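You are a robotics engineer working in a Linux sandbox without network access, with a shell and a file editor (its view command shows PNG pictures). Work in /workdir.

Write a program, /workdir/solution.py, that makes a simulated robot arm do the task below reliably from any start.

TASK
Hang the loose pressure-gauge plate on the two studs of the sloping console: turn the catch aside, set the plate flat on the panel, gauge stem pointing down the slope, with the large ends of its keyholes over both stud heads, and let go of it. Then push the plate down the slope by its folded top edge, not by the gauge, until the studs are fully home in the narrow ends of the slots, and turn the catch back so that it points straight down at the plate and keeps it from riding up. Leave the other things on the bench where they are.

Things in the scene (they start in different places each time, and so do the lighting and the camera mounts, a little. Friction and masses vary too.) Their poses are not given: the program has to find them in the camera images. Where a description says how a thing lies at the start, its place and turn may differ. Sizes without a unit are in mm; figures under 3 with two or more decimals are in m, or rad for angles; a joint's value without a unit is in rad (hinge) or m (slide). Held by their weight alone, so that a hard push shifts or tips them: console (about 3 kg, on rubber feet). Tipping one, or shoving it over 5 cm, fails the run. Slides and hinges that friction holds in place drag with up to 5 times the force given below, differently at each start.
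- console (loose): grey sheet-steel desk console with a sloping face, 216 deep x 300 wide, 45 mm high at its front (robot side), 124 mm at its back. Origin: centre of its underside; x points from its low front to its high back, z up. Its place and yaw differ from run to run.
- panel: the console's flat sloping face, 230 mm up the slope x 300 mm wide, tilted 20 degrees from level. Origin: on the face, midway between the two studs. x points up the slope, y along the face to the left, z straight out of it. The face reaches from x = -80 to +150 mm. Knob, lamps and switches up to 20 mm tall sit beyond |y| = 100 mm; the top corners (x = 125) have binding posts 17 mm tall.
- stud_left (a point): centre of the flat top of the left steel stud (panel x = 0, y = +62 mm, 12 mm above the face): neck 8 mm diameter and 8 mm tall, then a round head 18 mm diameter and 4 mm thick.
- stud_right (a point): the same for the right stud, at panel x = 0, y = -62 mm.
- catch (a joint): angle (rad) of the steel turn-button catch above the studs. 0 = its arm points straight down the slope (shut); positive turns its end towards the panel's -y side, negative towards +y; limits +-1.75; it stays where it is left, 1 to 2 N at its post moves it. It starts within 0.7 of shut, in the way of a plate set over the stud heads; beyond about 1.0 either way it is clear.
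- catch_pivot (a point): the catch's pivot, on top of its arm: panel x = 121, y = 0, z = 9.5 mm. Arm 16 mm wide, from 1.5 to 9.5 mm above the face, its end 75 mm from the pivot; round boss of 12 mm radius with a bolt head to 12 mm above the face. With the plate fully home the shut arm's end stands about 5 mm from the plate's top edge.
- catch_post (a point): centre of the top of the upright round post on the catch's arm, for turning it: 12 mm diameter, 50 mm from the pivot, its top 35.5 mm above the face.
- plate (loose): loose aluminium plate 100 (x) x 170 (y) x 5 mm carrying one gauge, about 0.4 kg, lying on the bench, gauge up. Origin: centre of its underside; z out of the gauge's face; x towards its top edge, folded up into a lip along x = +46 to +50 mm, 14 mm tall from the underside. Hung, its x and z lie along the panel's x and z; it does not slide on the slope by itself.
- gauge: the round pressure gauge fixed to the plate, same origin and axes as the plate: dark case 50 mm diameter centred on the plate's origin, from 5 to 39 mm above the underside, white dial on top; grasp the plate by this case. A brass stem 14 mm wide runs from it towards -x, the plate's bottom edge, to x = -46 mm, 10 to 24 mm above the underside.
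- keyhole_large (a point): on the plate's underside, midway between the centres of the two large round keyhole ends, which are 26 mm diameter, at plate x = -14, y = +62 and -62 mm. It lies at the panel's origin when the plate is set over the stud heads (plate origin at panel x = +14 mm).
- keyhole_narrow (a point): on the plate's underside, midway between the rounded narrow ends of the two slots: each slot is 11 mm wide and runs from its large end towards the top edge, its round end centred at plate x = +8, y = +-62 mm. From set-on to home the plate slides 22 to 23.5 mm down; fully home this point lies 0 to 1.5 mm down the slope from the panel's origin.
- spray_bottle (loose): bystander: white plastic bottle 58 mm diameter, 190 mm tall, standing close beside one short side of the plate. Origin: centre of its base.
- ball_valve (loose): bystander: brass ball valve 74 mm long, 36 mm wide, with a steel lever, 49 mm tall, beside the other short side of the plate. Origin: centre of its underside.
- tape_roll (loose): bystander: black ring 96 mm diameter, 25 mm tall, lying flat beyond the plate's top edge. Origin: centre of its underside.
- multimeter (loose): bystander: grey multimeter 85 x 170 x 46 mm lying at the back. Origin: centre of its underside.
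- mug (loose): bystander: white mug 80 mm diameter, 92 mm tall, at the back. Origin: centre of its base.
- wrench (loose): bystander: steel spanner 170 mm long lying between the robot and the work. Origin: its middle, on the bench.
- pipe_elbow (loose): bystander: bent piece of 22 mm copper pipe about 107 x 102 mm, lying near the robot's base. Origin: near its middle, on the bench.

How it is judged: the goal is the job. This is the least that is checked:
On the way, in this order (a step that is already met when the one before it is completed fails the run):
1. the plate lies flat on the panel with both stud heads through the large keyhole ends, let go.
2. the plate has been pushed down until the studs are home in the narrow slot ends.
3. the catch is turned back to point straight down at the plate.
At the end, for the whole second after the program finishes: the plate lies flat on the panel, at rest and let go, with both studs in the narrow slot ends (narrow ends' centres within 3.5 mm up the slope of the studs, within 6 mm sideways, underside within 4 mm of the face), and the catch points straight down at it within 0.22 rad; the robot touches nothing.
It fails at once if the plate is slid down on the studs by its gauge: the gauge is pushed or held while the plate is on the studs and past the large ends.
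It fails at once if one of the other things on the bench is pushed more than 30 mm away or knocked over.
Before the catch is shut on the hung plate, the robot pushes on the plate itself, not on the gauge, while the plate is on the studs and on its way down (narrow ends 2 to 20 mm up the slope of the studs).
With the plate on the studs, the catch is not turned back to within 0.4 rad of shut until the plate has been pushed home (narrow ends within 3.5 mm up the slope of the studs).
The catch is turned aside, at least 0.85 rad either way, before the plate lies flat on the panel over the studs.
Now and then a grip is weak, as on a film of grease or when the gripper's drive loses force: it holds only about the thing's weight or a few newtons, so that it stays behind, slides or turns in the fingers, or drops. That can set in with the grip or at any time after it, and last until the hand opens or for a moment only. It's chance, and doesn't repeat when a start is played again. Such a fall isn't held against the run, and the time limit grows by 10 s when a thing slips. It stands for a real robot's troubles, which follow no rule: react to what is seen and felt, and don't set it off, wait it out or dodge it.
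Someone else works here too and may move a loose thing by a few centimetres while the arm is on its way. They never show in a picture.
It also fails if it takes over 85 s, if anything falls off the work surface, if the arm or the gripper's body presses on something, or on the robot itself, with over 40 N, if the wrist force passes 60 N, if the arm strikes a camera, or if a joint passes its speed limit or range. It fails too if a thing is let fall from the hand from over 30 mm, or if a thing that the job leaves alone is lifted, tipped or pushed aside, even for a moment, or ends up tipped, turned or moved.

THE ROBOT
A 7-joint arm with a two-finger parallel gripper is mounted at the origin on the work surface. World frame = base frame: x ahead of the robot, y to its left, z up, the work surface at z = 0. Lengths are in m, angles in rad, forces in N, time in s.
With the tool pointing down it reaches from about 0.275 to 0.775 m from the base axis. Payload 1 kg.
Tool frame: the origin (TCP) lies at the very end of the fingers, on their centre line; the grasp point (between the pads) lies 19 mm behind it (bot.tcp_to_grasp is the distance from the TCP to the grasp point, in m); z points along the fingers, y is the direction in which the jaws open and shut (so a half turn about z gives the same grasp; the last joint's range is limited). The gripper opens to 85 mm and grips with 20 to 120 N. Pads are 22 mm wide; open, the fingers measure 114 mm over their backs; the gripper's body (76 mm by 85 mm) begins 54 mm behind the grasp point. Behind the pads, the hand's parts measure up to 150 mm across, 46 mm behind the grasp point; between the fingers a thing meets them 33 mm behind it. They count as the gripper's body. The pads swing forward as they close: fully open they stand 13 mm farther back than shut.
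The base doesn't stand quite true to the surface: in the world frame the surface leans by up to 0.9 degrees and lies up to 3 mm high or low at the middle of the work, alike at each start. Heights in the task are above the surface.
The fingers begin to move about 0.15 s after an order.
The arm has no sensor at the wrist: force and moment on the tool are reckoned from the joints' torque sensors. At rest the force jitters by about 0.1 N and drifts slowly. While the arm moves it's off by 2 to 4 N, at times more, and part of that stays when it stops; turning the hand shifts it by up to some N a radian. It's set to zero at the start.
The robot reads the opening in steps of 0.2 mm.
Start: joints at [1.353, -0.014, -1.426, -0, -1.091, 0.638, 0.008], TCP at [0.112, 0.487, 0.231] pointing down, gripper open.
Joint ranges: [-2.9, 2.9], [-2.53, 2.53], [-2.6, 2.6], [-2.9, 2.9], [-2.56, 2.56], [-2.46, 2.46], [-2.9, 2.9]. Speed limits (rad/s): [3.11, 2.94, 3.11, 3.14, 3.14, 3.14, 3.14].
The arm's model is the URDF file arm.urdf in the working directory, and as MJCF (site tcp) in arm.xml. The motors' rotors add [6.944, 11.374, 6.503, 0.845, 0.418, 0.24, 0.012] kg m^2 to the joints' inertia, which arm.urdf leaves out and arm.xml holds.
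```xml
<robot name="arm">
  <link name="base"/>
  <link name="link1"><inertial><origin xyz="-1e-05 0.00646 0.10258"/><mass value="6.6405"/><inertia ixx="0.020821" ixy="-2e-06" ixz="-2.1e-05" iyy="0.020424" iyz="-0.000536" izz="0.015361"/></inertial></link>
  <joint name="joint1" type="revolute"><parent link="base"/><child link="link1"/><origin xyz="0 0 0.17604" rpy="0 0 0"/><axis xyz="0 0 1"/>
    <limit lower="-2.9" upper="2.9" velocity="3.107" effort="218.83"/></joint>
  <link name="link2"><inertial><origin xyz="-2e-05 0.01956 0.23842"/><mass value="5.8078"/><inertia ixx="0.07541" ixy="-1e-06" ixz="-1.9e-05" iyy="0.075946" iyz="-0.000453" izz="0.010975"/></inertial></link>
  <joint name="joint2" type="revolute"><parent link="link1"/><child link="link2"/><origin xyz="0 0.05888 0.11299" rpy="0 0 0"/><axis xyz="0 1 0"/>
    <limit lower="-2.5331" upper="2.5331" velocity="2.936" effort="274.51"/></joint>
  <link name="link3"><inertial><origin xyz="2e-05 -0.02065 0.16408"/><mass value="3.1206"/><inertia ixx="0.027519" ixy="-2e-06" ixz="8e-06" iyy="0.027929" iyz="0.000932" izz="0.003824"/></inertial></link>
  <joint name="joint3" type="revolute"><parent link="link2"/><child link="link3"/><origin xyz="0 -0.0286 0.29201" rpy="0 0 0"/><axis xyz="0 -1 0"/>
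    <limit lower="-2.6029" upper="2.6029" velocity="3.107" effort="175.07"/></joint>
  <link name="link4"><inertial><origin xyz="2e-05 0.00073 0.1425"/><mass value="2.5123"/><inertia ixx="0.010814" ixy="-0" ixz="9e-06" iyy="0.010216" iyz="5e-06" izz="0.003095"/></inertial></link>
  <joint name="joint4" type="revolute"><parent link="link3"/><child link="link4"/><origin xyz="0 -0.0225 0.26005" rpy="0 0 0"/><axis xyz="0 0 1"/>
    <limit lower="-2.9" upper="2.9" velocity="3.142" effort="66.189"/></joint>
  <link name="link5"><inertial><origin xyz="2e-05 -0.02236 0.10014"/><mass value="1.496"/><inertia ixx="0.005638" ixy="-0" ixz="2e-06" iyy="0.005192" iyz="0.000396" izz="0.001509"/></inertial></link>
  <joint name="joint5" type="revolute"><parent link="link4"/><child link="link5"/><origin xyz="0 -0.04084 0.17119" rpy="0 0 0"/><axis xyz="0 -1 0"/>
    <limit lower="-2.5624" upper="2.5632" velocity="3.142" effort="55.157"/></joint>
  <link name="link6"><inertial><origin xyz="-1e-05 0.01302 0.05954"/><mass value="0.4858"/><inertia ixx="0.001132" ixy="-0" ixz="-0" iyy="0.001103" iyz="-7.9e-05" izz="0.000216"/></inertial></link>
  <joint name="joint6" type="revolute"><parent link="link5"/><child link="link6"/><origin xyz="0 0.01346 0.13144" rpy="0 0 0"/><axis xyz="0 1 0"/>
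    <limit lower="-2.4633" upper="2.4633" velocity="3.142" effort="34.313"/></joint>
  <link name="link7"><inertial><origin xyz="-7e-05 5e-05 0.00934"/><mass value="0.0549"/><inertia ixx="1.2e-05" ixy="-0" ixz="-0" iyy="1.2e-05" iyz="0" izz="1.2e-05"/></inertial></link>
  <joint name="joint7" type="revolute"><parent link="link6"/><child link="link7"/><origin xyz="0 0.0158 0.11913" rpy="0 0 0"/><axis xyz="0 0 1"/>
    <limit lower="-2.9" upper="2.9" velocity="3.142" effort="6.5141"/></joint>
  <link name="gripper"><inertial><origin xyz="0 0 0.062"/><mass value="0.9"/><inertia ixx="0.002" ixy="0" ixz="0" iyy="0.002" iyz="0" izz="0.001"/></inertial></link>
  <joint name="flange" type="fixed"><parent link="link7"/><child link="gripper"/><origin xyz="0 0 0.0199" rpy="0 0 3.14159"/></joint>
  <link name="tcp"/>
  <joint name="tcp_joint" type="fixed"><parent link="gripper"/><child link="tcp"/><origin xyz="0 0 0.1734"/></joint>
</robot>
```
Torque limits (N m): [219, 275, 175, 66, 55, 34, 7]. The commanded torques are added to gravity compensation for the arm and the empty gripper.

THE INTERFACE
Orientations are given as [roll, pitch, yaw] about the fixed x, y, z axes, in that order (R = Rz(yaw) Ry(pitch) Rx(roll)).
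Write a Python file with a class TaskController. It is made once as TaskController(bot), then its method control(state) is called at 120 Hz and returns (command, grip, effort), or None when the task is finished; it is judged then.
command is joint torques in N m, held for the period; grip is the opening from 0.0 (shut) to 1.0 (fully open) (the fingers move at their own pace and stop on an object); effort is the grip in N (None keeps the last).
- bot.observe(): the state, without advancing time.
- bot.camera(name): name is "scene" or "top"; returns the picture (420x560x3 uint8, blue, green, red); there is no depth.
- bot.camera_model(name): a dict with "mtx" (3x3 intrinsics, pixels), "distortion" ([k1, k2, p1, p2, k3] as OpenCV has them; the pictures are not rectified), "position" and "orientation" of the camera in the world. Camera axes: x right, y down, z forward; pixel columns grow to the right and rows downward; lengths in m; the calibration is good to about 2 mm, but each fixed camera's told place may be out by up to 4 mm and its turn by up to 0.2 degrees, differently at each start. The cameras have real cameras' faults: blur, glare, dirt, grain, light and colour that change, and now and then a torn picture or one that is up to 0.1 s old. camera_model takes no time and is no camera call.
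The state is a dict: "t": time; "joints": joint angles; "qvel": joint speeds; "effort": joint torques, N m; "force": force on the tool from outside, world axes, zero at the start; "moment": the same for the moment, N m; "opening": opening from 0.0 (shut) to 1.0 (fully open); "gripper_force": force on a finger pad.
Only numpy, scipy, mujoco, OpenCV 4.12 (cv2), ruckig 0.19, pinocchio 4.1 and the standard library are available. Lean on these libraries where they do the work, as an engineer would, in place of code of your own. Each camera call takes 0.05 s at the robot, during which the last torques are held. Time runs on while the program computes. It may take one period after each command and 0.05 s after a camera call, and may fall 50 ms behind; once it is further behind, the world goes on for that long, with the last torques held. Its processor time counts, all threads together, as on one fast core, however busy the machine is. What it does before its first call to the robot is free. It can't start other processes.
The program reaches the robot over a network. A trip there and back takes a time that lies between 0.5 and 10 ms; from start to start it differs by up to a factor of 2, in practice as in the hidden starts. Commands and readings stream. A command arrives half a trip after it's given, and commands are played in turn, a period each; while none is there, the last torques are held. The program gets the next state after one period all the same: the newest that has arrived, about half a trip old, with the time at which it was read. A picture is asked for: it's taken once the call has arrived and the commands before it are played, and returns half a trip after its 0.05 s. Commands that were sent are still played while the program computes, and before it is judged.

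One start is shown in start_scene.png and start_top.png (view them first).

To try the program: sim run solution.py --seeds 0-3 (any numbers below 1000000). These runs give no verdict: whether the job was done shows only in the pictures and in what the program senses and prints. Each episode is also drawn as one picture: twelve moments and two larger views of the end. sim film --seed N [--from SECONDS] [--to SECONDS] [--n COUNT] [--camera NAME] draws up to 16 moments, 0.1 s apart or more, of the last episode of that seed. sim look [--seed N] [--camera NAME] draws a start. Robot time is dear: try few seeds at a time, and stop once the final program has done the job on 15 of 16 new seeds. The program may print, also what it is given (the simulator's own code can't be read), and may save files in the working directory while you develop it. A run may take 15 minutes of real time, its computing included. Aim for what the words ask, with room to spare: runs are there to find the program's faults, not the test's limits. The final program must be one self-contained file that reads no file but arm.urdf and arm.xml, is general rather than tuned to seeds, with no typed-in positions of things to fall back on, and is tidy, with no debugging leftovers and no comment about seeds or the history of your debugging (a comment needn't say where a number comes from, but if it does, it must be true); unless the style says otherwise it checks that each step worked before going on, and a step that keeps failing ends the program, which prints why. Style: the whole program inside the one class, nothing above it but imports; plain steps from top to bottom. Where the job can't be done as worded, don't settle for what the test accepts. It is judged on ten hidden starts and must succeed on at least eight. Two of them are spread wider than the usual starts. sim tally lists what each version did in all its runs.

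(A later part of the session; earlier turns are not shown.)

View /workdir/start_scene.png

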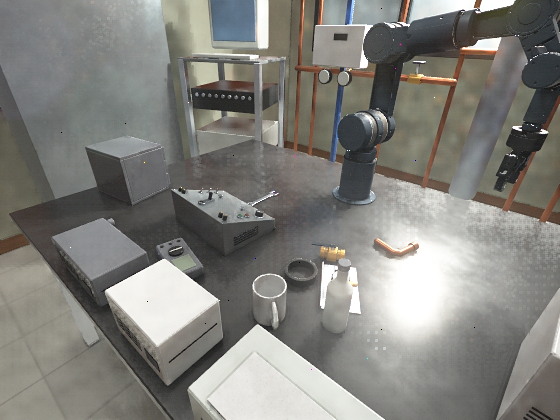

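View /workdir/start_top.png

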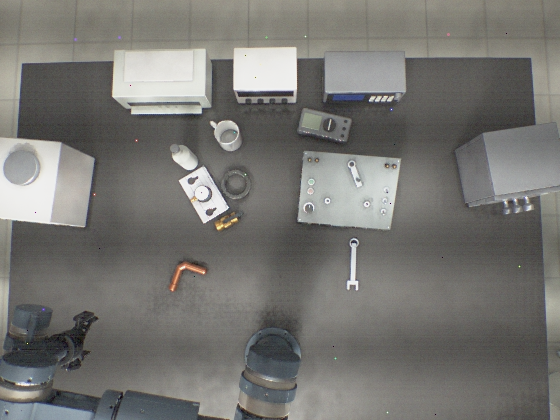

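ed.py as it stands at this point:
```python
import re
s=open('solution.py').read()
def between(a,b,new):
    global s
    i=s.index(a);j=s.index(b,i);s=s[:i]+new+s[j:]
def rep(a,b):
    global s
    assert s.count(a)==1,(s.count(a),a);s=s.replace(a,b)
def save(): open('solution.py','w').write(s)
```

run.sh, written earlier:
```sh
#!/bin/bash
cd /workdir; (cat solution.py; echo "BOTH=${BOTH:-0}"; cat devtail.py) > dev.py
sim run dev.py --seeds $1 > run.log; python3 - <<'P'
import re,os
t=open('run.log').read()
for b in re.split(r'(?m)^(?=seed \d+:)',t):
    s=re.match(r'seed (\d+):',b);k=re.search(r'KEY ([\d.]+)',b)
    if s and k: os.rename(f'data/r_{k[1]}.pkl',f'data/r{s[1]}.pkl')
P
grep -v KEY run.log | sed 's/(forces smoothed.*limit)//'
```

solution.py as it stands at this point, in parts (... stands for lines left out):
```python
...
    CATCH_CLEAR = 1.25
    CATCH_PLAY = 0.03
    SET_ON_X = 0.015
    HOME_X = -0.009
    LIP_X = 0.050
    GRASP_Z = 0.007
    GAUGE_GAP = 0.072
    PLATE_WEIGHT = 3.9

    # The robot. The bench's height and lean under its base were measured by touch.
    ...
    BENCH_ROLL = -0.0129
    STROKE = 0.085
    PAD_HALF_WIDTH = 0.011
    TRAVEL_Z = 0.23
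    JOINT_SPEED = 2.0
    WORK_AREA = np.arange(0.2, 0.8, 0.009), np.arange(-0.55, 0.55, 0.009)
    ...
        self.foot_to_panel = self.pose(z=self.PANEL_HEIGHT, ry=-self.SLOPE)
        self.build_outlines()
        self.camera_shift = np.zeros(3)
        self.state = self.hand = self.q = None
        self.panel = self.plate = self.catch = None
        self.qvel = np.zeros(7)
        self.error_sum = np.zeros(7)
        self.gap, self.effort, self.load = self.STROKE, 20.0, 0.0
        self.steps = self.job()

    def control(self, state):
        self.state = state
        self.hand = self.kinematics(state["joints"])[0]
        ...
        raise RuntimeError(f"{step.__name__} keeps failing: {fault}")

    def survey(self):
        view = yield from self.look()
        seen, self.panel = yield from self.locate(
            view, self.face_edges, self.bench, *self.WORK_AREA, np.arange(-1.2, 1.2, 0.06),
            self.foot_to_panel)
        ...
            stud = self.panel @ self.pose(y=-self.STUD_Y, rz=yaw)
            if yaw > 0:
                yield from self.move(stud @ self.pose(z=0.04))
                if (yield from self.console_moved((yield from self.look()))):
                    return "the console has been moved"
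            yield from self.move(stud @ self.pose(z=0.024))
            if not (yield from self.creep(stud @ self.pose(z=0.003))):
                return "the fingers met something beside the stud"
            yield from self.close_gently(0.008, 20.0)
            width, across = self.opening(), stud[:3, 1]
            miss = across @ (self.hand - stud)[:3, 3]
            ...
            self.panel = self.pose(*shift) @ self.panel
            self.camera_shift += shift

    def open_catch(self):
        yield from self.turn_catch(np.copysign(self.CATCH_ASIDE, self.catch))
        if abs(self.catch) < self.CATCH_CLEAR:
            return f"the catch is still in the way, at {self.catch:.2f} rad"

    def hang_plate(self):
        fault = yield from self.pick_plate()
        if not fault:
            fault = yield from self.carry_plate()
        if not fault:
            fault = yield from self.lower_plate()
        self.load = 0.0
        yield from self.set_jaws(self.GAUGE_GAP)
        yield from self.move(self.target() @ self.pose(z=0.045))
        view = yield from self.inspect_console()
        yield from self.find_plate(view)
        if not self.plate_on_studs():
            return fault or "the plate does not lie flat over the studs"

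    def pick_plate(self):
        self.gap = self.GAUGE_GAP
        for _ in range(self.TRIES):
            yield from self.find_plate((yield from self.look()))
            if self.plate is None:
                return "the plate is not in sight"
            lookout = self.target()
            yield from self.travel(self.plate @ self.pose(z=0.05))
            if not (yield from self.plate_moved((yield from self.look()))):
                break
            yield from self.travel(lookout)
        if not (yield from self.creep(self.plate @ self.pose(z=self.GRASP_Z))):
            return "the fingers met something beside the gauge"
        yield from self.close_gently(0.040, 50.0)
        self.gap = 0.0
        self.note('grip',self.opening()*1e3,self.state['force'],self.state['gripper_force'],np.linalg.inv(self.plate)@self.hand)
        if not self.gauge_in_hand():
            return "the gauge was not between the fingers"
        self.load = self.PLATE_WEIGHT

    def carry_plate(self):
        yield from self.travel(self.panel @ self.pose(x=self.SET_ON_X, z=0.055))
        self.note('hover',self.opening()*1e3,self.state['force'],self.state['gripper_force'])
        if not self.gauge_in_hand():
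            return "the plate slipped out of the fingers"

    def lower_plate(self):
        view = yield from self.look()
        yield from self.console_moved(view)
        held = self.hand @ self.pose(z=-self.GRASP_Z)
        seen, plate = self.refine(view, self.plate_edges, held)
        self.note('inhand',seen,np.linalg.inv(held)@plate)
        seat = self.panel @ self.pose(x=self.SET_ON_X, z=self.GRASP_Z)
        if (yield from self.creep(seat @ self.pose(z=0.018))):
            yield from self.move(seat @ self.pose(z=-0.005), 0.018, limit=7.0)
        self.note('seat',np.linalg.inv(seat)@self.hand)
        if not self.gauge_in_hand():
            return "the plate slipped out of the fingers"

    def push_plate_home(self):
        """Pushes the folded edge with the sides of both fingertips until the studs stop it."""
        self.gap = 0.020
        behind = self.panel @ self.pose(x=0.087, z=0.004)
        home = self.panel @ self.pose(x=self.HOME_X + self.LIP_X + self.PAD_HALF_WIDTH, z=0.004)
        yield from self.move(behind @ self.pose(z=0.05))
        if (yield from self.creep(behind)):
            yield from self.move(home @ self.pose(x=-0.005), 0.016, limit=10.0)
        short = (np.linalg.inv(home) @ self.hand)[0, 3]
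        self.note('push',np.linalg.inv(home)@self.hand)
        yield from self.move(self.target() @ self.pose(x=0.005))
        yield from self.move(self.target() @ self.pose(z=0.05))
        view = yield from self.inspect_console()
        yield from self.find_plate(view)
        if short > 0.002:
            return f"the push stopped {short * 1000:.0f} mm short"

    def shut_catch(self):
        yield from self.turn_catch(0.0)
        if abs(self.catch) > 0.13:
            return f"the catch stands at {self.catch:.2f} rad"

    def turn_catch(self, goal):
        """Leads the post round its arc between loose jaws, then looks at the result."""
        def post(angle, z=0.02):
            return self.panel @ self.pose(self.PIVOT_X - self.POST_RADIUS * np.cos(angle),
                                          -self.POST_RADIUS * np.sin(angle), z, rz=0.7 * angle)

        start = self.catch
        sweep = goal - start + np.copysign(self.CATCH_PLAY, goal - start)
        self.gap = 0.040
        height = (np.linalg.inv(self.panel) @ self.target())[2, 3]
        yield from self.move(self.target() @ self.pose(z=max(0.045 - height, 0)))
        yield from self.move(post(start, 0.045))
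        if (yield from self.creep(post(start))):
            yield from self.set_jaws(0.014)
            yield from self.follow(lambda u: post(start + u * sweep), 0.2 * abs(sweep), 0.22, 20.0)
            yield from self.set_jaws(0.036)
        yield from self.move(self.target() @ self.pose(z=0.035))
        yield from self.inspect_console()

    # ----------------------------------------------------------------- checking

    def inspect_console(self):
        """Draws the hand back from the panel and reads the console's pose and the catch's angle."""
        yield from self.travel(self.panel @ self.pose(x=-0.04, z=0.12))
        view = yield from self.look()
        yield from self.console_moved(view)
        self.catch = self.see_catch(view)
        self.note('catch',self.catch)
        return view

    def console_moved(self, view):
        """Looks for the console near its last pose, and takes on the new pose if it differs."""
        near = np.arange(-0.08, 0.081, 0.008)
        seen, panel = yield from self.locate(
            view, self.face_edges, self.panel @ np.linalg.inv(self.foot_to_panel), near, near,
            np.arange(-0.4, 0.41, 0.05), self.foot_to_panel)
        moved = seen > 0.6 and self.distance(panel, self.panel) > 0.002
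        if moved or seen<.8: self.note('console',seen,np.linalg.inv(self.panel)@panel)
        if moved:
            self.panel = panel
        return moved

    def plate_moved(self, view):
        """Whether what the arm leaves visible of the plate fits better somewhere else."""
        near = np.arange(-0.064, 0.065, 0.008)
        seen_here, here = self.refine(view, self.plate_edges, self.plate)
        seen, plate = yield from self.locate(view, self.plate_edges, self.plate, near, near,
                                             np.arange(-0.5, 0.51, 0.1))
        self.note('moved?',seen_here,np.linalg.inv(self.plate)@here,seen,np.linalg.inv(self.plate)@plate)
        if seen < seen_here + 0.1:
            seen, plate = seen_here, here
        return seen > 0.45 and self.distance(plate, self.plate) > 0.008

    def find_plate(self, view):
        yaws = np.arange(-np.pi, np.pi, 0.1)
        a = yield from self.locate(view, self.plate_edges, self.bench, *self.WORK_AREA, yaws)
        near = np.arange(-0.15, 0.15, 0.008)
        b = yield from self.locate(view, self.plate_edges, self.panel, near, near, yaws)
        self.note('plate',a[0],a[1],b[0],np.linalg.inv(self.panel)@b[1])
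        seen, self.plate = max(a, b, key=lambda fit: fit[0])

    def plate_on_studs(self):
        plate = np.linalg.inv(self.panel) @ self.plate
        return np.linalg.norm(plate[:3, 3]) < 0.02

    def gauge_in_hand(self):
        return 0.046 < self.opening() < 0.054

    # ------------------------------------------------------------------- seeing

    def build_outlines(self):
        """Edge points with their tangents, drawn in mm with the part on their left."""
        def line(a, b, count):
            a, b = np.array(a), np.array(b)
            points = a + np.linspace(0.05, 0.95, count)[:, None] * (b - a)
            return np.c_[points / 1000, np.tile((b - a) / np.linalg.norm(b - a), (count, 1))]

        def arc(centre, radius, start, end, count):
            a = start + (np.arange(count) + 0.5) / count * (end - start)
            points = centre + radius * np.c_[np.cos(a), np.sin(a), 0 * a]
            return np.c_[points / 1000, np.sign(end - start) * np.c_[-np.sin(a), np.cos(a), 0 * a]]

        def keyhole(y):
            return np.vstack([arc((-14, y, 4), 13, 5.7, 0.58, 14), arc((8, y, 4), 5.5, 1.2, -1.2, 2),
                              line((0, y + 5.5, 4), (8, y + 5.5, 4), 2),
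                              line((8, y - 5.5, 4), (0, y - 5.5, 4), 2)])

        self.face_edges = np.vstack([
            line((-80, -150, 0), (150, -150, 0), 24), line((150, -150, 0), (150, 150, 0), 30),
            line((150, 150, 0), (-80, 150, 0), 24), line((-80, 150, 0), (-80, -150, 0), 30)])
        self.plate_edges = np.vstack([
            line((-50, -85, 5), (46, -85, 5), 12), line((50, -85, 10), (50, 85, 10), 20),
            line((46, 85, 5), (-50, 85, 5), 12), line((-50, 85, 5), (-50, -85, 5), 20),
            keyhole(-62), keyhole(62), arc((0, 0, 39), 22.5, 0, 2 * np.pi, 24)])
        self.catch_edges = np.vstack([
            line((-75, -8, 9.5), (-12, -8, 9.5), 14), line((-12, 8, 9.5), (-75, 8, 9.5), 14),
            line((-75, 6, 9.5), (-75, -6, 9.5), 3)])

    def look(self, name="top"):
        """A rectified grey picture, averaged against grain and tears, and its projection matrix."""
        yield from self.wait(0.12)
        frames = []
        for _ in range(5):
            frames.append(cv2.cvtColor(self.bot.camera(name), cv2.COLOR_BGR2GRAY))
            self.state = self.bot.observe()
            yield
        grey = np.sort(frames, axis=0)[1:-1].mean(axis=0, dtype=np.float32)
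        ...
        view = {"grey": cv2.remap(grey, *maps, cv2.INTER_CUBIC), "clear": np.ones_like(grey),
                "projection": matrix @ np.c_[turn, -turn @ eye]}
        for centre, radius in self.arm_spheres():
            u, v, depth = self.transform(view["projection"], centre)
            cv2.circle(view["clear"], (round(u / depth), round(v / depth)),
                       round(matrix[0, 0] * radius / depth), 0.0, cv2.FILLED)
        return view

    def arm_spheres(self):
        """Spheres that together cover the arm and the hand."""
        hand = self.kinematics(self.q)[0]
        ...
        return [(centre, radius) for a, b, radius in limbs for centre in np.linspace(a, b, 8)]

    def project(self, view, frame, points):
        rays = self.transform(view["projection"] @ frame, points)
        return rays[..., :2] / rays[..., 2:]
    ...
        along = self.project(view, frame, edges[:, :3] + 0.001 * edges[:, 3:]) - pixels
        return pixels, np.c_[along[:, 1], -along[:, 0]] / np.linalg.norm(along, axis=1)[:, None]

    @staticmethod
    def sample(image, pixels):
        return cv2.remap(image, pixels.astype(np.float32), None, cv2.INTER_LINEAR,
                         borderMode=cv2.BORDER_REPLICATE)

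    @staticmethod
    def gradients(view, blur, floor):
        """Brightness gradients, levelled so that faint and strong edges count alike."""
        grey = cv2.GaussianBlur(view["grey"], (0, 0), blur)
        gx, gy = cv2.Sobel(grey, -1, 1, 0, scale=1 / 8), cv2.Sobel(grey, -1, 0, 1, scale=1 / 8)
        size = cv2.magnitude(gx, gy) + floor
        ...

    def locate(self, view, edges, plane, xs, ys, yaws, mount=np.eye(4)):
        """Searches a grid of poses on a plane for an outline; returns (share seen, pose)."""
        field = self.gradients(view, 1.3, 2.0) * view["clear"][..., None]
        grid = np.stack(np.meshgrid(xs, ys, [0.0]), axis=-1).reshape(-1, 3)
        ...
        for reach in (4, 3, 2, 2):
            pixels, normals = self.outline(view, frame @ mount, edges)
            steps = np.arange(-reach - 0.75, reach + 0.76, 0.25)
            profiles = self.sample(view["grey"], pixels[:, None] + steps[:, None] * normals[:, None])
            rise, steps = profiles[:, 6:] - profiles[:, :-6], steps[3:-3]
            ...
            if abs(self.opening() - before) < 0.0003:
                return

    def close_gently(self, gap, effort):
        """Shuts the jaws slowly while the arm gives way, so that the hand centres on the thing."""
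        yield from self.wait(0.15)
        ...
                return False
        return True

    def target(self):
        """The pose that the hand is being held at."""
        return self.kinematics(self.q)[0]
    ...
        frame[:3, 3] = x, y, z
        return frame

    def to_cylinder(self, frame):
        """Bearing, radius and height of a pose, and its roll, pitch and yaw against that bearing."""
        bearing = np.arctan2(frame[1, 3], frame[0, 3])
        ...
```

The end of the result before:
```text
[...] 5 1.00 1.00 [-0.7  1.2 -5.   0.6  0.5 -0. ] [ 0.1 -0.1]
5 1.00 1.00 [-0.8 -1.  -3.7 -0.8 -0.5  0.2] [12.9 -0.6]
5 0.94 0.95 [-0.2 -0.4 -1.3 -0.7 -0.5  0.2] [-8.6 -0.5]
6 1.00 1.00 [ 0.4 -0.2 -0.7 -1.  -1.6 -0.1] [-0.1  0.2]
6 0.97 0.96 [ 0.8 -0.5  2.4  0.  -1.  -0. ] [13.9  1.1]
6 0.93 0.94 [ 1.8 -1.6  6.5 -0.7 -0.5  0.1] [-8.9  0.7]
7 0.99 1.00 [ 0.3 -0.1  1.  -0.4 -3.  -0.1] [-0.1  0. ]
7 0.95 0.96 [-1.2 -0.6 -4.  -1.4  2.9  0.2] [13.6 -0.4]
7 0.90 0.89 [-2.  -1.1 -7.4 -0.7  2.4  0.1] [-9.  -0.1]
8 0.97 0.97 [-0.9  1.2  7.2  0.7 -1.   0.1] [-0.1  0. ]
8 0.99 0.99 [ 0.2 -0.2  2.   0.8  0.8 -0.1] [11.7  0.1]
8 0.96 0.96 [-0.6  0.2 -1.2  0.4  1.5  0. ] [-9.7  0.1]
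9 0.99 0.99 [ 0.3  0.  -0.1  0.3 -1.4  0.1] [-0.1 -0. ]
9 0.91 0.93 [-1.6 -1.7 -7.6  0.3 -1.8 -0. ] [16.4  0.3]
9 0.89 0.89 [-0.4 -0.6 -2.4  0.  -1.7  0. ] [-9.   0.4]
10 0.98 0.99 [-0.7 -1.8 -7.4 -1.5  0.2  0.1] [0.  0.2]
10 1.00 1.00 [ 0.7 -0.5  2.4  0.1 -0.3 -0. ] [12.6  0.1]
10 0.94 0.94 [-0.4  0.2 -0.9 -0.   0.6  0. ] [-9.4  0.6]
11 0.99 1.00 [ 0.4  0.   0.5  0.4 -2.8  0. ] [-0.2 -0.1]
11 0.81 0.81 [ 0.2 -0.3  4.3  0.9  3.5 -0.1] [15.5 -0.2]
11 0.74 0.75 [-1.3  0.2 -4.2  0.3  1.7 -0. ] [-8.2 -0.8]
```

```bash
cd /workdir; python3 - <<'E'
from ed import *
between("    def open_catch(self):","    def shut_catch",'''    def open_catch(self):
        yield from self.turn_catch(np.copysign(self.CATCH_ASIDE, self.catch))
        if abs(self.catch) < self.CATCH_CLEAR:
            return f"the catch is still in the way, at {self.catch:.2f} rad"

    def hang_plate(self):
        """Brings the plate from wherever it lies onto the studs, lets go and looks at the result."""
        yield from self.find_plate()
        if self.plate is None:
            yield from self.travel(self.lookout)
            yield from self.look()
            yield from self.find_plate()
        if self.plate is None:
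            return "the plate is not in sight, gauge up"
        if abs(self.catch) < self.CATCH_CLEAR and not self.over_panel(self.plate):
            yield from self.attempt(self.open_catch)
        fault = ((yield from self.grasp_gauge()) or (yield from self.carry_plate())
                 or (yield from self.lower_plate()))
        felt_flat = not fault and self.on_panel(self.hand)[2, 3] < self.GRASP_Z + 0.0025
        self.load = 0.0
        yield from self.set_jaws(self.GAUGE_GAP)
        yield from self.move(self.target() @ self.pose(z=0.04))
        yield from self.inspect_console()
        yield from self.find_plate(may_tilt=not felt_flat)
        if not self.plate_on_studs():
            return fault or "the plate does not lie flat over the studs"

    def grasp_gauge(self):
        self.gap = self.GAUGE_GAP
        yield from self.travel(self.plate @ self.pose(z=0.048))
        if not self.plate_was_moved:
            yield from self.look()
            self.plate_was_moved = yield from self.plate_moved()
            if self.plate_was_moved:
                return "the plate has been moved"
        if not (yield from self.creep(self.plate @ self.pose(z=self.GRASP_Z))):
            return "the fingers met something beside the gauge"
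        self.plate_was_handled = True
        for _ in range(2):
            yield from self.close_gently(self.GAUGE_EFFORT, 0.4)
            self.note('grip',self.opening()*1e3,self.state['gripper_force'],np.linalg.inv(self.plate)@self.hand)
            if not self.gauge_in_hand():
                return "the gauge was not between the fingers"
            if self.grip_is_firm():
                self.load = self.PLATE_WEIGHT
                return None
            yield from self.set_jaws(0.058)
        return "the grip stays weak"

    def carry_plate(self):
        start = self.target()
        if not (yield from self.probe(start @ self.pose(z=0.015), 0.04, 20.0)):
            yield from self.probe(start, 0.02, 30.0)
            return "the plate does not come up"
        if not self.grip_is_firm():
            yield from self.creep(start)
            return "the grip went weak"
        yield from self.travel(self.panel @ self.pose(x=self.SET_ON_X, z=0.06))
        self.note('hover',self.opening()*1e3,self.state['gripper_force'])
        if not self.gauge_in_hand():
            return "the plate slipped out of the fingers"

    def lower_plate(self):
        """Lowers the keyholes over the stud heads and presses until the plate lies flat."""
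        yield from self.look()
        yield from self.console_moved()
        slip = yield from self.see_slip()
        seat = self.panel @ self.pose(x=self.SET_ON_X, z=self.GRASP_Z) @ np.linalg.inv(slip)
        yield from self.move(seat @ self.pose(z=0.045))
        yield from self.creep(seat @ self.pose(z=0.016))
        yield from self.probe(seat @ self.pose(z=-0.01), 0.018, 13.0)
        self.note('seat',np.linalg.inv(seat)@self.hand)
        if not self.gauge_in_hand():
            return "the plate slipped out of the fingers"

    def push_plate_home(self):
        """Pushes the folded edge with the sides of both fingertips until the studs stop it."""
        def behind_lip(plate_x, z=0.004):
            return self.panel @ self.pose(x=plate_x + self.LIP_X + self.PAD_HALF_WIDTH, z=z)

        if not self.plate_on_studs():
            yield from self.attempt(self.hang_plate)
        self.gap, stopped = 0.020, False
        start = self.SET_ON_X + 0.01
        yield from self.move(behind_lip(start, 0.055))
        yield from self.move(behind_lip(start, 0.028))
        if (yield from self.creep(behind_lip(start))):
            stopped = not (yield from self.probe(behind_lip(self.HOME_X - 0.006), 0.016, 10.0))
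        short = self.on_panel(self.hand)[0, 3] - self.on_panel(behind_lip(self.HOME_X))[0, 3]
        self.note('push',stopped,short*1e3)
        yield from self.move(self.target() @ self.pose(x=0.005))
        yield from self.move(self.target() @ self.pose(z=0.05))
        yield from self.inspect_console()
        yield from self.find_plate(may_tilt=not stopped)
        if not stopped or abs(short) > 0.002:
            return f"the push ended {short * 1000:+.0f} mm from home"
        if self.plate is not None and self.on_panel(self.plate)[0, 3] > self.HOME_X + 0.004:
            return "the plate is not seen at home"

''')
between("    def inspect_console","    # ------------------------------------------------------------------- seeing",'''    def inspect_console(self):
        """Draws the hand back from the panel and reads the console's pose and the catch's angle."""
        yield from self.travel(self.panel @ self.pose(x=-0.04, z=0.12))
        yield from self.look()
        yield from self.console_moved()
        self.catch = self.see_catch()
        self.note('catch',self.catch)

    def console_moved(self):
        """Looks for the console near its last pose, and takes on the new pose if it differs."""
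        near = np.arange(-0.08, 0.081, 0.008)
        seen, panel = yield from self.locate(
            self.face_edges, self.panel @ np.linalg.inv(self.foot_to_panel), near, near,
            np.arange(-0.4, 0.41, 0.05), self.foot_to_panel)
        moved = seen > 0.6 and self.distance(panel, self.panel) > 0.002
        if moved or seen<.8: self.note('console',seen,np.linalg.inv(self.panel)@panel)
        if moved:
            self.panel = panel
        return moved

    def plate_moved(self):
        """Whether what the arm leaves visible of the plate fits better somewhere else."""
        near = np.arange(-0.056, 0.057, 0.008)
        seen, plate = yield from self.track_plate(self.plate, near, near)
        self.note('moved?',seen,np.linalg.inv(self.plate)@plate)
        return seen > 0.45 and self.distance(plate, self.plate) > 0.008

    def see_slip(self):
        """How far the plate has plainly slid along the pads or turned between them."""
        held = self.hand @ self.pose(z=-self.GRASP_Z)
        seen, plate = yield from self.track_plate(held, np.arange(-0.012, 0.013, 0.004), [0.0])
        slip = np.linalg.inv(held) @ plate
        self.note('inhand',seen,slip)
        if seen < 0.6 or abs(slip[1, 3]) > 0.005 or self.distance(plate, held) < 0.005:
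            return np.eye(4)
        slip[1, 3] = 0.0
        return slip

    def track_plate(self, expected, xs, ys):
        """Fits the plate where it is expected, unless a pose near by fits clearly better."""
        here = self.refine(self.plate_edges, expected)
        best = yield from self.locate(self.plate_edges, expected, xs, ys, np.arange(-0.6, 0.61, 0.1))
        return best if best[0] > here[0] + 0.1 else here

    def find_plate(self, may_tilt=True):
        """Finds the plate flat on the bench or the panel or, once handled, propped up on something."""
        yaws, face = np.arange(-np.pi, np.pi, 0.1), np.arange(-0.18, 0.18, 0.008)
        fits = [(yield from self.locate(self.plate_edges, self.bench, *self.WORK_AREA, yaws))]
        if self.plate_was_handled:
            fits.append((yield from self.locate(self.plate_edges, self.panel, face, face, yaws)))
        seen, plate = max(fits, key=lambda fit: fit[0])
        if self.plate_was_handled and may_tilt:
            propped = []
            for _, flat in fits:
                for rx, ry in np.ndindex(3, 3):
                    guess = flat @ self.pose(rx=0.3 * (rx - 1), ry=0.3 * (ry - 1))
                    propped.append(self.refine(self.plate_edges, guess, free=range(6)))
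                    yield
            guess = max(propped, key=lambda fit: fit[0])[1]
            seen_free, free = self.refine(self.plate_edges, guess, free=range(6))
            off = np.linalg.inv(plate) @ free
            self.note('  free',seen,seen_free,off)
            if seen_free > seen - 0.02 and (off[2, 2] < np.cos(0.11) or abs(off[2, 3]) > 0.014):
                seen, plate = seen_free, free
        self.note('plate',seen,self.on_panel(plate) if self.over_panel(plate) else plate)
        self.plate = plate if seen > 0.6 else None

    def plate_on_studs(self):
        """Whether the plate was seen flat on the panel, with both keyholes where the studs are."""
        if self.plate is None:
            return False
        x, y, z = self.transform(self.on_panel(self.plate),
                                 [(0, -self.STUD_Y, 0), (0, self.STUD_Y, 0)]).T
        return (self.on_panel(self.plate)[2, 2] > np.cos(0.1) and abs(z).max() < 0.004
                and abs(y - [-self.STUD_Y, self.STUD_Y]).max() < 0.006
                and self.HOME_X - 0.003 < x.min() and x.max() < self.SET_ON_X + 0.005)

    def gauge_in_hand(self):
        return 0.046 < self.opening() < 0.054

    def grip_is_firm(self):
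        return self.state["gripper_force"] > 0.5 * self.effort

''')
rep("        view = yield from self.look()\n        seen, self.panel","        self.lookout = self.target()\n        yield from self.look()\n        seen, self.panel")
rep("                if (yield from self.console_moved((yield from self.look()))):","                yield from self.look()\n                if (yield from self.console_moved()):")
rep("close_gently(0.008, 20.0)","close_gently(20.0, 0.75)")
between("    def look(self","    def arm_spheres",'''    def look(self):
        """Takes a rectified grey picture from above, averaged against grain and tears."""
        yield from self.wait(0.12)
        frames = []
        for _ in range(5):
            frames.append(cv2.cvtColor(self.bot.camera("top"), cv2.COLOR_BGR2GRAY))
            self.state = self.bot.observe()
            yield
        grey = np.sort(frames, axis=0)[1:-1].mean(axis=0, dtype=np.float32)
        camera = self.bot.camera_model("top")
        matrix = camera["mtx"]
        maps = cv2.initUndistortRectifyMap(matrix, camera["distortion"], None, matrix,
                                           grey.shape[::-1], cv2.CV_32FC1)
        turn = Rotation.from_euler("xyz", camera["orientation"]).as_matrix().T
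        self.picture = cv2.remap(grey, *maps, cv2.INTER_CUBIC)
        self.projection = matrix @ np.c_[turn, -turn @ (camera["position"] + self.camera_shift)]
        self.unhidden = np.ones_like(grey)
        for centre, radius in self.arm_spheres():
            u, v, depth = self.transform(self.projection, centre)
            cv2.circle(self.unhidden, (round(u / depth), round(v / depth)),
                       round(matrix[0, 0] * radius / depth), 0.0, cv2.FILLED)

''')
between("    def close_gently","    def target(self",'''    def close_gently(self, effort, settle):
        """Shuts the jaws slowly while the arm gives way, so that the hand centres on the thing."""
        yield from self.wait(0.12)
        start, rest, offset = self.target(), self.state["force"], np.zeros(3)
        self.effort = effort
        while settle > 0:
            self.gap = 0.0 if self.state["gripper_force"] > 0.8 * effort else max(
                self.gap - 0.03 * self.DT, 0.0)
            if self.gap == 0.0:
                settle -= self.DT
            push = (self.state["force"] - rest) @ start[:3, :3]
            push -= np.clip(push, -self.DEAD_BAND, self.DEAD_BAND)
            offset += np.clip(0.0015 * push, -0.02, 0.02) * self.DT
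            self.q = self.solve(start @ self.pose(*offset), self.q)
            yield

    def travel(self, goal):
        """Moves to a pose, over the top of everything on the bench unless it stays over the panel."""
        ends = self.target(), goal
        if not all(map(self.over_panel, ends)):
            for end in ends:
                rise = self.bench[:3, 2] * max(self.TRAVEL_Z - end[2, 3], 0)
                yield from self.move(self.pose(*rise) @ end)
        yield from self.move(goal)

    def move(self, goal):
        """Moves briskly through free space."""
        if not (yield from self.probe(goal, 0.5, 25.0)) and not self.load_lost():
            raise RuntimeError("the hand ran into something")

    def creep(self, goal):
        """Moves slowly where something may be in the way; backs off and returns False if it is."""
        if (yield from self.probe(goal, 0.035, 9.0)):
            return True
        yield from self.probe(self.target() @ self.pose(z=0.003), 0.1, np.inf)
        return False

    def probe(self, goal, speed, limit):
        """Goes to a pose evenly in cylinder coordinates, which keeps the hand off the base."""
        start, end = self.to_cylinder(self.target()), self.to_cylinder(goal)
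        return (yield from self.follow(lambda u: self.from_cylinder(start + u * (end - start)),
                                       self.distance(self.target(), goal), speed, limit))

    def follow(self, path, length, speed, limit):
        """Follows path(0..1); returns False if it meets a force over the limit or loses its load."""
        if self.load_lost():
            return False
        if length < 1e-5:
            return True
        preview = [self.q]
        for u in np.linspace(0.05, 1, 20):
            preview.append(self.solve(path(u), preview[-1]))
        if ((np.abs(preview) > self.model.jnt_range[:, 1] - 0.03).any()
                or self.distance(self.kinematics(preview[-1])[0], path(1)) > 0.002):
            raise RuntimeError("the next move is out of the arm's reach")
        turn_rate = 20 * np.abs(np.diff(preview, axis=0)).max() / length
        request, timing = ruckig.InputParameter(1), ruckig.Trajectory(1)
        request.target_position = [length]
        request.max_velocity = [min(speed, self.JOINT_SPEED / turn_rate)]
        request.max_acceleration, request.max_jerk = [1.3], [12.0]
        ruckig.Ruckig(1).calculate(request, timing)
        rest = force = self.state["force"]
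        for t in np.arange(self.DT, timing.duration + self.DT, self.DT):
            (done,), (pace,), _ = timing.at_time(t)
            self.q = self.solve(path(done / length), self.q)
            yield
            force = force + 0.4 * (self.state["force"] - force)
            if np.linalg.norm(force - rest) > limit and force @ (force - rest) > 0:
                return False
            if pace < 0.1 and self.load_lost():
                return False
        return True

    def load_lost(self):
        return self.load > 0 and not self.gauge_in_hand()

''')
rep('''    def to_cylinder(''','''    def on_panel(self, frame):
        """A pose in the panel's frame."""
        return np.linalg.inv(self.panel) @ frame

    def over_panel(self, frame):
        return abs(self.on_panel(frame)[:2, 3]).max() < 0.15

    def to_cylinder(''')
rep('''        height = (np.linalg.inv(self.panel) @ self.target())[2, 3]
''','''        height = self.on_panel(self.target())[2, 3]
''')
rep("yield from self.move(post(start, 0.045))","yield from self.travel(post(start, 0.045))")
rep("HOME_X = -0.009\n","HOME_X = -0.0095\n")
rep("    PLATE_WEIGHT","    GAUGE_EFFORT = 70.0\n    PLATE_WEIGHT")
rep("TRAVEL_Z = 0.23","TRAVEL_Z = 0.24")
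rep('''        self.state = self.hand = self.q = None
''','''        self.state = self.hand = self.q = self.lookout = None
        self.picture = self.projection = self.unhidden = None
        self.plate_was_moved = self.plate_was_handled = False
''')
import ed
ed.s=ed.s.replace('view["grey"]','self.picture').replace('view["projection"]','self.projection').replace('view["clear"]','self.unhidden').replace('    @staticmethod\n    def gradients(view,','    def gradients(self,')
ed.s=re.sub(r'\bview, ','',ed.s).replace(', view)',')')
save()
E
grep -nw view solution.py
python3 - <<'E'
s=open('/workdir/devtail.py').read()
i=s.index("    def look");j=s.index("    def control")
s=s[:i]+'''    def look(s):
        yield from super().look()
        s.views.append(dict(t=s.state['t'],hand=s.hand,q=s.q,panel=s.panel,plate=s.plate,payload=s.load,top=dict(grey=s.picture,clear=s.unhidden,projection=s.projection)))
'''+s[j:]
open('/workdir/devtail.py','w').write(s)
E
sed -i 's/echo "BOTH=${BOTH:-0}"; cat devtail.py/cat devtail.py $2/' run.sh; time ./run.sh 12-23
```

```text
seed 12: ran (63.06 s, 0.36 s of it while the program computed)
  peaks : {'wrist_N': 18.53, 'joint_speed': 0.61}
  printed:
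    4.0 catch 0.66
    8.4 stud -3.24 15.93
    13.3 stud -1.57 15.93
    20.3 catch 1.54
    20.6 plate 0.99 [576.7 313.7 -1.5 -0.7 -0.3 -39.1]
    24.2 moved? 0.80 [0.3 0.1 -0.0 -0.0 0.0 0.4]
    27.0 grip 48.37 63.49 [0.1 0.0 7.4 0.0 -0.0 0.1]
    28.3 hover 0.00 0.00
    32.1 catch 1.54
    32.7   free 0.99 1.00 [-0.2 0.4 -1.2 0.1 0.8 0.0]
    32.7 plate 0.99 [577.0 313.3 -1.5 -0.7 -0.3 -39.0]
    32.7 s, hang_plate: the plate slipped out of the fingers
    33.3   free 0.99 1.00 [-0.2 0.4 -1.2 0.1 0.8 0.0]
    33.3 plate 0.99 [577.0 313.3 -1.5 -0.7 -0.3 -39.0]
    36.9 moved? 0.79 [-0.1 0.2 -0.0 0.0 -0.0 0.5]
    39.6 grip 48.17 71.78 [0.1 -0.0 7.4 0.0 -0.0 0.1]
    43.4 hover 48.17 72.59
    43.9 inhand 0.88 [-0.3 0.0 -0.0 0.0 0.0 0.1]
    46.0 seat [-0.0 -0.1 0.7 -0.0 0.0 -0.1]
    48.1 catch 1.54
    48.5 plate 0.98 [14.0 -0.1 0.0 0.0 0.0 -0.2]
    52.9 push True -0.43
    54.9 catch 1.54
    55.3 plate 0.95 [-8.2 0.5 0.0 0.0 -0.0 -0.1]
    61.5 catch 0.02
    Done: the plate is home on the studs and the catch is shut.
seed 13: ran (50.01 s, 0.16 s of it while the program computed)
  peaks : {'wrist_N': 19.42, 'joint_speed': 0.62}; upsets: ['console was moved 32 mm at 2.5 s']
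  printed:
    4.0 console 0.99 [9.2 -30.4 -3.3 0.0 -0.0 0.0]
    4.0 catch -0.24
    8.4 stud 0.57 15.93
    13.2 stud -2.55 15.93
    20.4 catch -1.52
    20.7 plate 1.00 [454.0 231.3 -0.5 -0.7 -0.4 -54.3]
    24.1 moved? 0.64 [0.0 -0.1 0.0 -0.0 -0.0 0.2]
    26.9 grip 48.17 72.14 [0.0 0.0 7.5 0.0 -0.0 0.1]
    30.4 hover 48.17 72.57
    30.9 inhand 0.96 [1.0 0.2 0.0 -0.0 0.0 0.1]
    33.1 seat [0.1 -0.0 0.8 0.0 0.0 -0.1]
    35.1 catch -1.52
    35.6 plate 0.95 [15.4 0.3 0.0 -0.0 0.0 -0.2]
    40.0 push True -0.36
    41.9 catch -1.52
    42.4 plate 0.92 [-9.4 0.2 0.0 -0.0 -0.0 -0.1]
    48.5 catch 0.02
    Done: the plate is home on the studs and the catch is shut.
seed 14: ran (49.71 s, 0.2 s of it while the program computed)
  peaks : {'wrist_N': 16.26, 'joint_speed': 0.62}
  printed:
    4.1 catch -0.46
    8.5 stud -4.04 15.93
    13.3 stud -1.70 15.93
    20.2 catch -1.52
    20.6 plate 1.00 [625.0 216.9 -0.3 -0.7 0.2 23.6]
    23.9 moved? 0.41 [-0.8 0.3 0.0 -0.0 0.0 0.2]
    26.7 grip 48.17 71.10 [0.2 0.0 7.5 0.0 -0.0 0.1]
    30.2 hover 48.17 72.73
    30.7 inhand 0.97 [1.4 0.3 0.0 0.0 -0.0 0.1]
    32.9 seat [-0.0 -0.1 0.7 -0.0 0.0 -0.1]
    34.9 catch -1.52
    35.4 plate 0.94 [15.5 -0.0 0.0 -0.0 -0.0 -0.4]
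    39.7 push True -0.17
    41.6 catch -1.52
    42.1 plate 0.93 [-9.4 -0.4 0.0 -0.0 -0.0 -0.1]
    48.3 catch 0.02
    Done: the plate is home on the studs and the catch is shut.
seed 15: ran (49.24 s, 0.16 s of it while the program computed)
  peaks : {'wrist_N': 20.4, 'joint_speed': 0.61}
  printed:
    3.3 catch -0.42
    7.7 stud -2.74 15.93
    12.5 stud -0.51 15.93
    19.4 catch -1.58
    19.7 plate 0.99 [433.5 -262.1 5.9 -0.7 -0.2 -28.6]
    23.3 moved? 0.83 [-0.3 -0.3 -0.0 -0.0 -0.0 0.0]
    26.1 grip 48.17 72.16 [0.0 -0.1 7.5 0.0 -0.0 0.0]
    29.8 hover 48.17 72.57
    30.3 inhand 0.84 [-0.5 0.3 0.0 0.0 -0.0 -0.3]
    32.4 seat [0.0 0.1 0.8 -0.0 0.0 0.2]
    34.5 catch -1.58
    34.9 plate 0.78 [13.7 -0.0 0.0 0.0 0.0 0.3]
    39.2 push True -0.32
    41.2 catch -1.58
    41.6 plate 0.80 [-10.5 0.1 0.0 0.0 0.0 0.3]
    47.8 catch 0.04
    Done: the plate is home on the studs and the catch is shut.
seed 16: ran (57.88 s, 0.32 s of it while the program computed)
  peaks : {'wrist_N': 14.54, 'joint_speed': 0.62}; upsets: ['console was moved 20 mm at 2.8 s']
  printed:
    4.3 console 0.98 [18.6 -2.8 -6.8 0.0 0.0 0.1]
    4.3 catch 0.58
    8.7 stud 0.54 15.93
    13.5 stud 4.33 15.93
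    20.6 catch 1.52
    21.0 plate 1.00 [541.7 81.2 1.5 -0.7 0.2 23.8]
    24.4 moved? 0.45 [69.2 41.8 0.0 -0.0 0.0 -13.3]
    28.4 catch 1.52
    28.7 plate 1.00 [541.7 81.2 1.5 -0.7 0.2 23.8]
    28.7 s, hang_plate: the plate has been moved
    29.0 plate 1.00 [541.7 81.2 1.5 -0.7 0.2 23.8]
    34.8 grip 48.17 72.19 [-0.4 0.2 7.3 -0.0 0.0 -0.4]
    38.3 hover 48.17 72.78
    38.8 inhand 0.94 [0.4 0.8 0.0 -0.0 -0.0 0.2]
    41.0 seat [-0.0 -0.2 0.6 -0.0 0.0 -0.1]
    43.0 catch 1.52
    43.5 plate 0.96 [14.7 0.1 0.0 -0.0 -0.0 0.4]
    47.9 push True -0.49
    49.8 catch 1.52
    50.2 plate 0.93 [-9.2 0.6 -0.0 -0.0 -0.0 -0.2]
    56.3 catch -0.02
    Done: the plate is home on the studs and the catch is shut.
seed 17: ran (49.2 s, 0.23 s of it while the program computed)
  peaks : {'wrist_N': 19.87, 'joint_speed': 0.61}
  printed:
    3.3 catch -0.28
    7.7 stud -5.92 15.93
    12.5 stud 1.11 15.93
    19.6 catch -1.50
    19.9 plate 0.98 [388.6 -306.2 6.5 -0.7 -0.0 -6.1]
    23.4 moved? 0.92 [-0.4 -0.7 0.0 -0.0 -0.0 -0.2]
    26.1 grip 48.17 71.35 [-0.3 -1.1 7.4 -0.0 -0.0 0.5]
    29.8 hover 48.17 72.69
    30.3 inhand 0.84 [1.8 -0.0 -0.0 -0.0 -0.0 -1.3]
    32.4 seat [0.1 0.0 0.8 -0.0 0.0 -0.0]
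    34.5 catch -1.50
    34.9 plate 0.98 [13.6 0.3 0.0 -0.0 -0.0 0.7]
    39.2 push True -0.22
    41.2 catch -1.52
    41.6 plate 0.96 [-9.2 1.1 0.0 -0.0 0.0 -0.3]
    47.7 catch -0.04
    Done: the plate is home on the studs and the catch is shut.
seed 18: ran (50.11 s, 0.29 s of it while the program computed)
  peaks : {'wrist_N': 15.55, 'joint_speed': 0.62}; upsets: ['console was moved 35 mm at 3.5 s']
  printed:
    4.1 console 0.97 [24.9 21.0 -9.1 0.0 -0.0 0.0]
    4.1 catch -0.50
    8.5 stud -3.45 15.93
    13.3 stud -1.52 15.93
    20.2 catch -1.52
    20.6 plate 0.94 [499.5 238.2 -0.6 -0.7 0.1 22.7]
    24.1 moved? 0.82 [-0.8 0.5 0.0 -0.0 0.0 0.5]
    26.8 grip 48.17 71.67 [0.3 0.8 7.5 -0.0 -0.0 -0.4]
    30.5 hover 48.17 72.60
    31.0 inhand 0.90 [1.7 -0.6 -0.0 0.0 0.0 0.7]
    33.2 seat [-0.1 -0.1 0.8 0.0 0.0 -0.1]
    35.2 catch -1.52
    35.7 plate 0.90 [15.7 -0.3 0.0 -0.0 -0.0 0.3]
    40.0 push True -0.32
    42.0 catch -1.52
    42.4 plate 0.89 [-8.5 0.0 0.0 -0.0 -0.0 -0.0]
    48.6 catch 0.04
    Done: the plate is home on the studs and the catch is shut.
seed 19: ran (50.2 s, 0.4 s of it while the program computed)
  peaks : {'wrist_N': 14.9, 'joint_speed': 0.62}
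  printed:
    4.3 catch 0.48
    8.7 stud -1.83 15.93
    13.5 stud -5.43 15.93
    20.6 catch 1.50
    21.0 plate 0.99 [526.5 111.6 1.1 -0.7 -0.0 -4.3]
    24.4 moved? 0.40 [0.5 0.0 0.0 -0.0 -0.0 -0.6]
    27.1 grip 48.17 72.02 [0.1 0.2 7.5 -0.0 -0.0 -0.4]
    30.7 hover 48.17 72.83
    31.2 inhand 0.83 [2.2 0.0 -0.0 -0.0 -0.0 0.7]
    33.3 seat [-0.6 0.4 0.6 0.1 0.1 -0.1]
    35.4 catch 1.50
    35.9 plate 0.90 [16.1 0.5 0.0 0.0 -0.0 0.4]
    40.2 push True -0.11
    42.2 catch 1.50
    42.6 plate 0.89 [-9.9 0.7 0.0 0.0 -0.0 -0.1]
    48.7 catch -0.04
    Done: the plate is home on the studs and the catch is shut.
seed 20: ran (49.93 s, 0.18 s of it while the program computed)
  peaks : {'wrist_N': 16.43, 'joint_speed': 0.62}; upsets: ['console was moved 26 mm at 2.6 s']
  printed:
    4.1 console 1.00 [-19.9 16.0 7.2 0.0 0.0 0.0]
    4.1 catch -0.44
    8.5 stud 2.60 15.93
    13.3 stud 3.03 15.93
    20.3 catch -1.54
    20.6 plate 1.00 [423.7 167.4 0.3 -0.6 0.5 73.8]
    24.0 moved? 0.07 [-0.2 0.0 0.0 -0.0 0.0 0.8]
    26.8 grip 48.17 71.51 [-0.3 -0.6 7.4 -0.1 -0.0 0.1]
    30.3 hover 48.17 72.71
    30.8 inhand 0.95 [-0.3 0.5 0.0 0.0 0.0 -0.1]
    32.9 seat [-0.6 0.5 0.7 0.1 0.1 -0.2]
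    35.0 catch -1.54
    35.5 plate 0.96 [13.5 0.7 0.0 -0.0 0.0 0.1]
    39.8 push True -0.23
    41.8 catch -1.54
    42.2 plate 0.90 [-10.0 0.6 0.0 -0.0 -0.0 -0.4]
    48.4 catch 0.00
    Done: the plate is home on the studs and the catch is shut.
seed 21: ran (48.13 s, 0.28 s of it while the program computed)
  peaks : {'wrist_N': 9.53, 'joint_speed': 0.61}
  printed:
    3.4 catch -0.46
    7.8 stud -2.37 15.93
    12.7 stud -6.11 15.93
    19.5 catch -1.52
    19.8 plate 0.99 [493.0 -222.2 5.4 -0.7 -0.4 -61.4]
    23.0 moved? 0.60 [-0.2 0.4 0.0 -0.0 -0.0 0.4]
    25.8 grip 48.17 71.58 [0.2 0.2 7.5 0.0 -0.0 0.0]
    29.0 hover 48.17 72.69
    29.6 inhand 0.76 [-4.8 -1.5 -0.0 -0.0 0.0 2.6]
    31.1 seat [-0.1 0.1 12.1 0.0 0.0 0.0]
    33.1 catch -1.52
    33.7   free 0.94 0.95 [0.5 -0.2 1.8 0.2 0.3 -0.0]
    33.7 plate 0.94 [11.5 -1.3 0.0 0.0 0.0 -1.4]
    38.1 push True -0.20
    40.0 catch -1.52
    40.6 plate 0.86 [-9.8 -1.7 0.0 -0.0 0.0 -0.2]
    46.6 catch 0.00
    Done: the plate is home on the studs and the catch is shut.
seed 22: ran (49.69 s, 0.22 s of it while the program computed)
  peaks : {'wrist_N': 10.53, 'joint_speed': 0.62}
  printed:
    4.1 catch -0.58
    8.5 stud -0.67 15.93
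    13.3 stud 2.68 15.93
    20.1 catch -1.54
    20.4 plate 1.00 [576.2 216.9 -0.3 -0.7 0.4 66.4]
    23.8 moved? 0.28 [-1.1 -0.0 -0.0 -0.0 -0.0 0.5]
    26.6 grip 48.17 71.50 [-1.4 1.4 6.7 0.1 0.2 -0.0]
    30.1 hover 48.17 72.60
    30.6 inhand 0.90 [0.9 -1.3 -0.0 -0.0 -0.0 -0.7]
    32.7 seat [0.0 -0.2 0.1 -0.0 0.0 -0.1]
    34.8 catch -1.54
    35.3 plate 0.89 [16.2 -1.3 0.0 0.0 0.0 -0.5]
    39.6 push True -0.58
    41.6 catch -1.54
    42.0 plate 0.79 [-9.2 -1.1 0.0 -0.0 0.0 -0.2]
    48.2 catch 0.02
    Done: the plate is home on the studs and the catch is shut.
seed 23: ran (50.18 s, 0.19 s of it while the program computed)
  peaks : {'wrist_N': 12.39, 'joint_speed': 0.61}; upsets: ['console was moved 27 mm at 1.9 s']
  printed:
    3.2 console 0.94 [17.1 19.8 -6.2 -0.0 0.0 -0.0]
    3.2 catch 0.00
    7.7 stud 2.89 15.93
    12.5 stud 1.59 15.93
    20.0 catch 1.54
    20.3 plate 1.00 [468.8 -300.2 6.4 -0.7 -0.3 -53.2]
    24.0 moved? 0.89 [-0.1 -0.2 0.0 0.0 -0.0 -0.1]
    26.8 grip 48.17 71.97 [0.1 0.5 7.5 0.1 -0.0 -0.0]
    30.6 hover 48.17 72.70
    31.1 inhand 0.82 [1.3 -0.4 -0.0 0.0 0.0 -0.4]
    33.1 seat [-0.3 -0.0 3.7 -0.0 0.0 0.1]
    35.2 catch 1.54
    35.8   free 0.95 0.96 [-0.6 0.7 -2.1 0.5 0.4 -0.1]
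    35.8 plate 0.95 [14.4 -0.4 -0.0 -0.0 -0.0 0.1]
    40.1 push True -0.58
    42.0 catch 1.54
    42.5 plate 0.93 [-9.2 0.2 0.0 -0.0 -0.0 -0.1]
    48.7 catch 0.00
    Done: the plate is home on the studs and the catch is shut.
seed 12 drawn, picture: /workdir/pics/film_51_12.png
seed 13 drawn, picture: /workdir/pics/film_51_13.png
seed 14 drawn, picture: /workdir/pics/film_51_14.png
seed 15 drawn, picture: /workdir/pics/film_51_15.png
seed 16 drawn, picture: /workdir/pics/film_51_16.png
seed 17 drawn, picture: /workdir/pics/film_51_17.png
seed 18 drawn, picture: /workdir/pics/film_51_18.png
seed 19 drawn, picture: /workdir/pics/film_51_19.png
seed 20 drawn, picture: /workdir/pics/film_51_20.png
seed 21 drawn, picture: /workdir/pics/film_51_21.png
seed 22 drawn, picture: /workdir/pics/film_51_22.png
seed 23 drawn, picture: /workdir/pics/film_51_23.png
12 run

real	5m46.574s
user	0m0.073s
sys	0m0.018s
```

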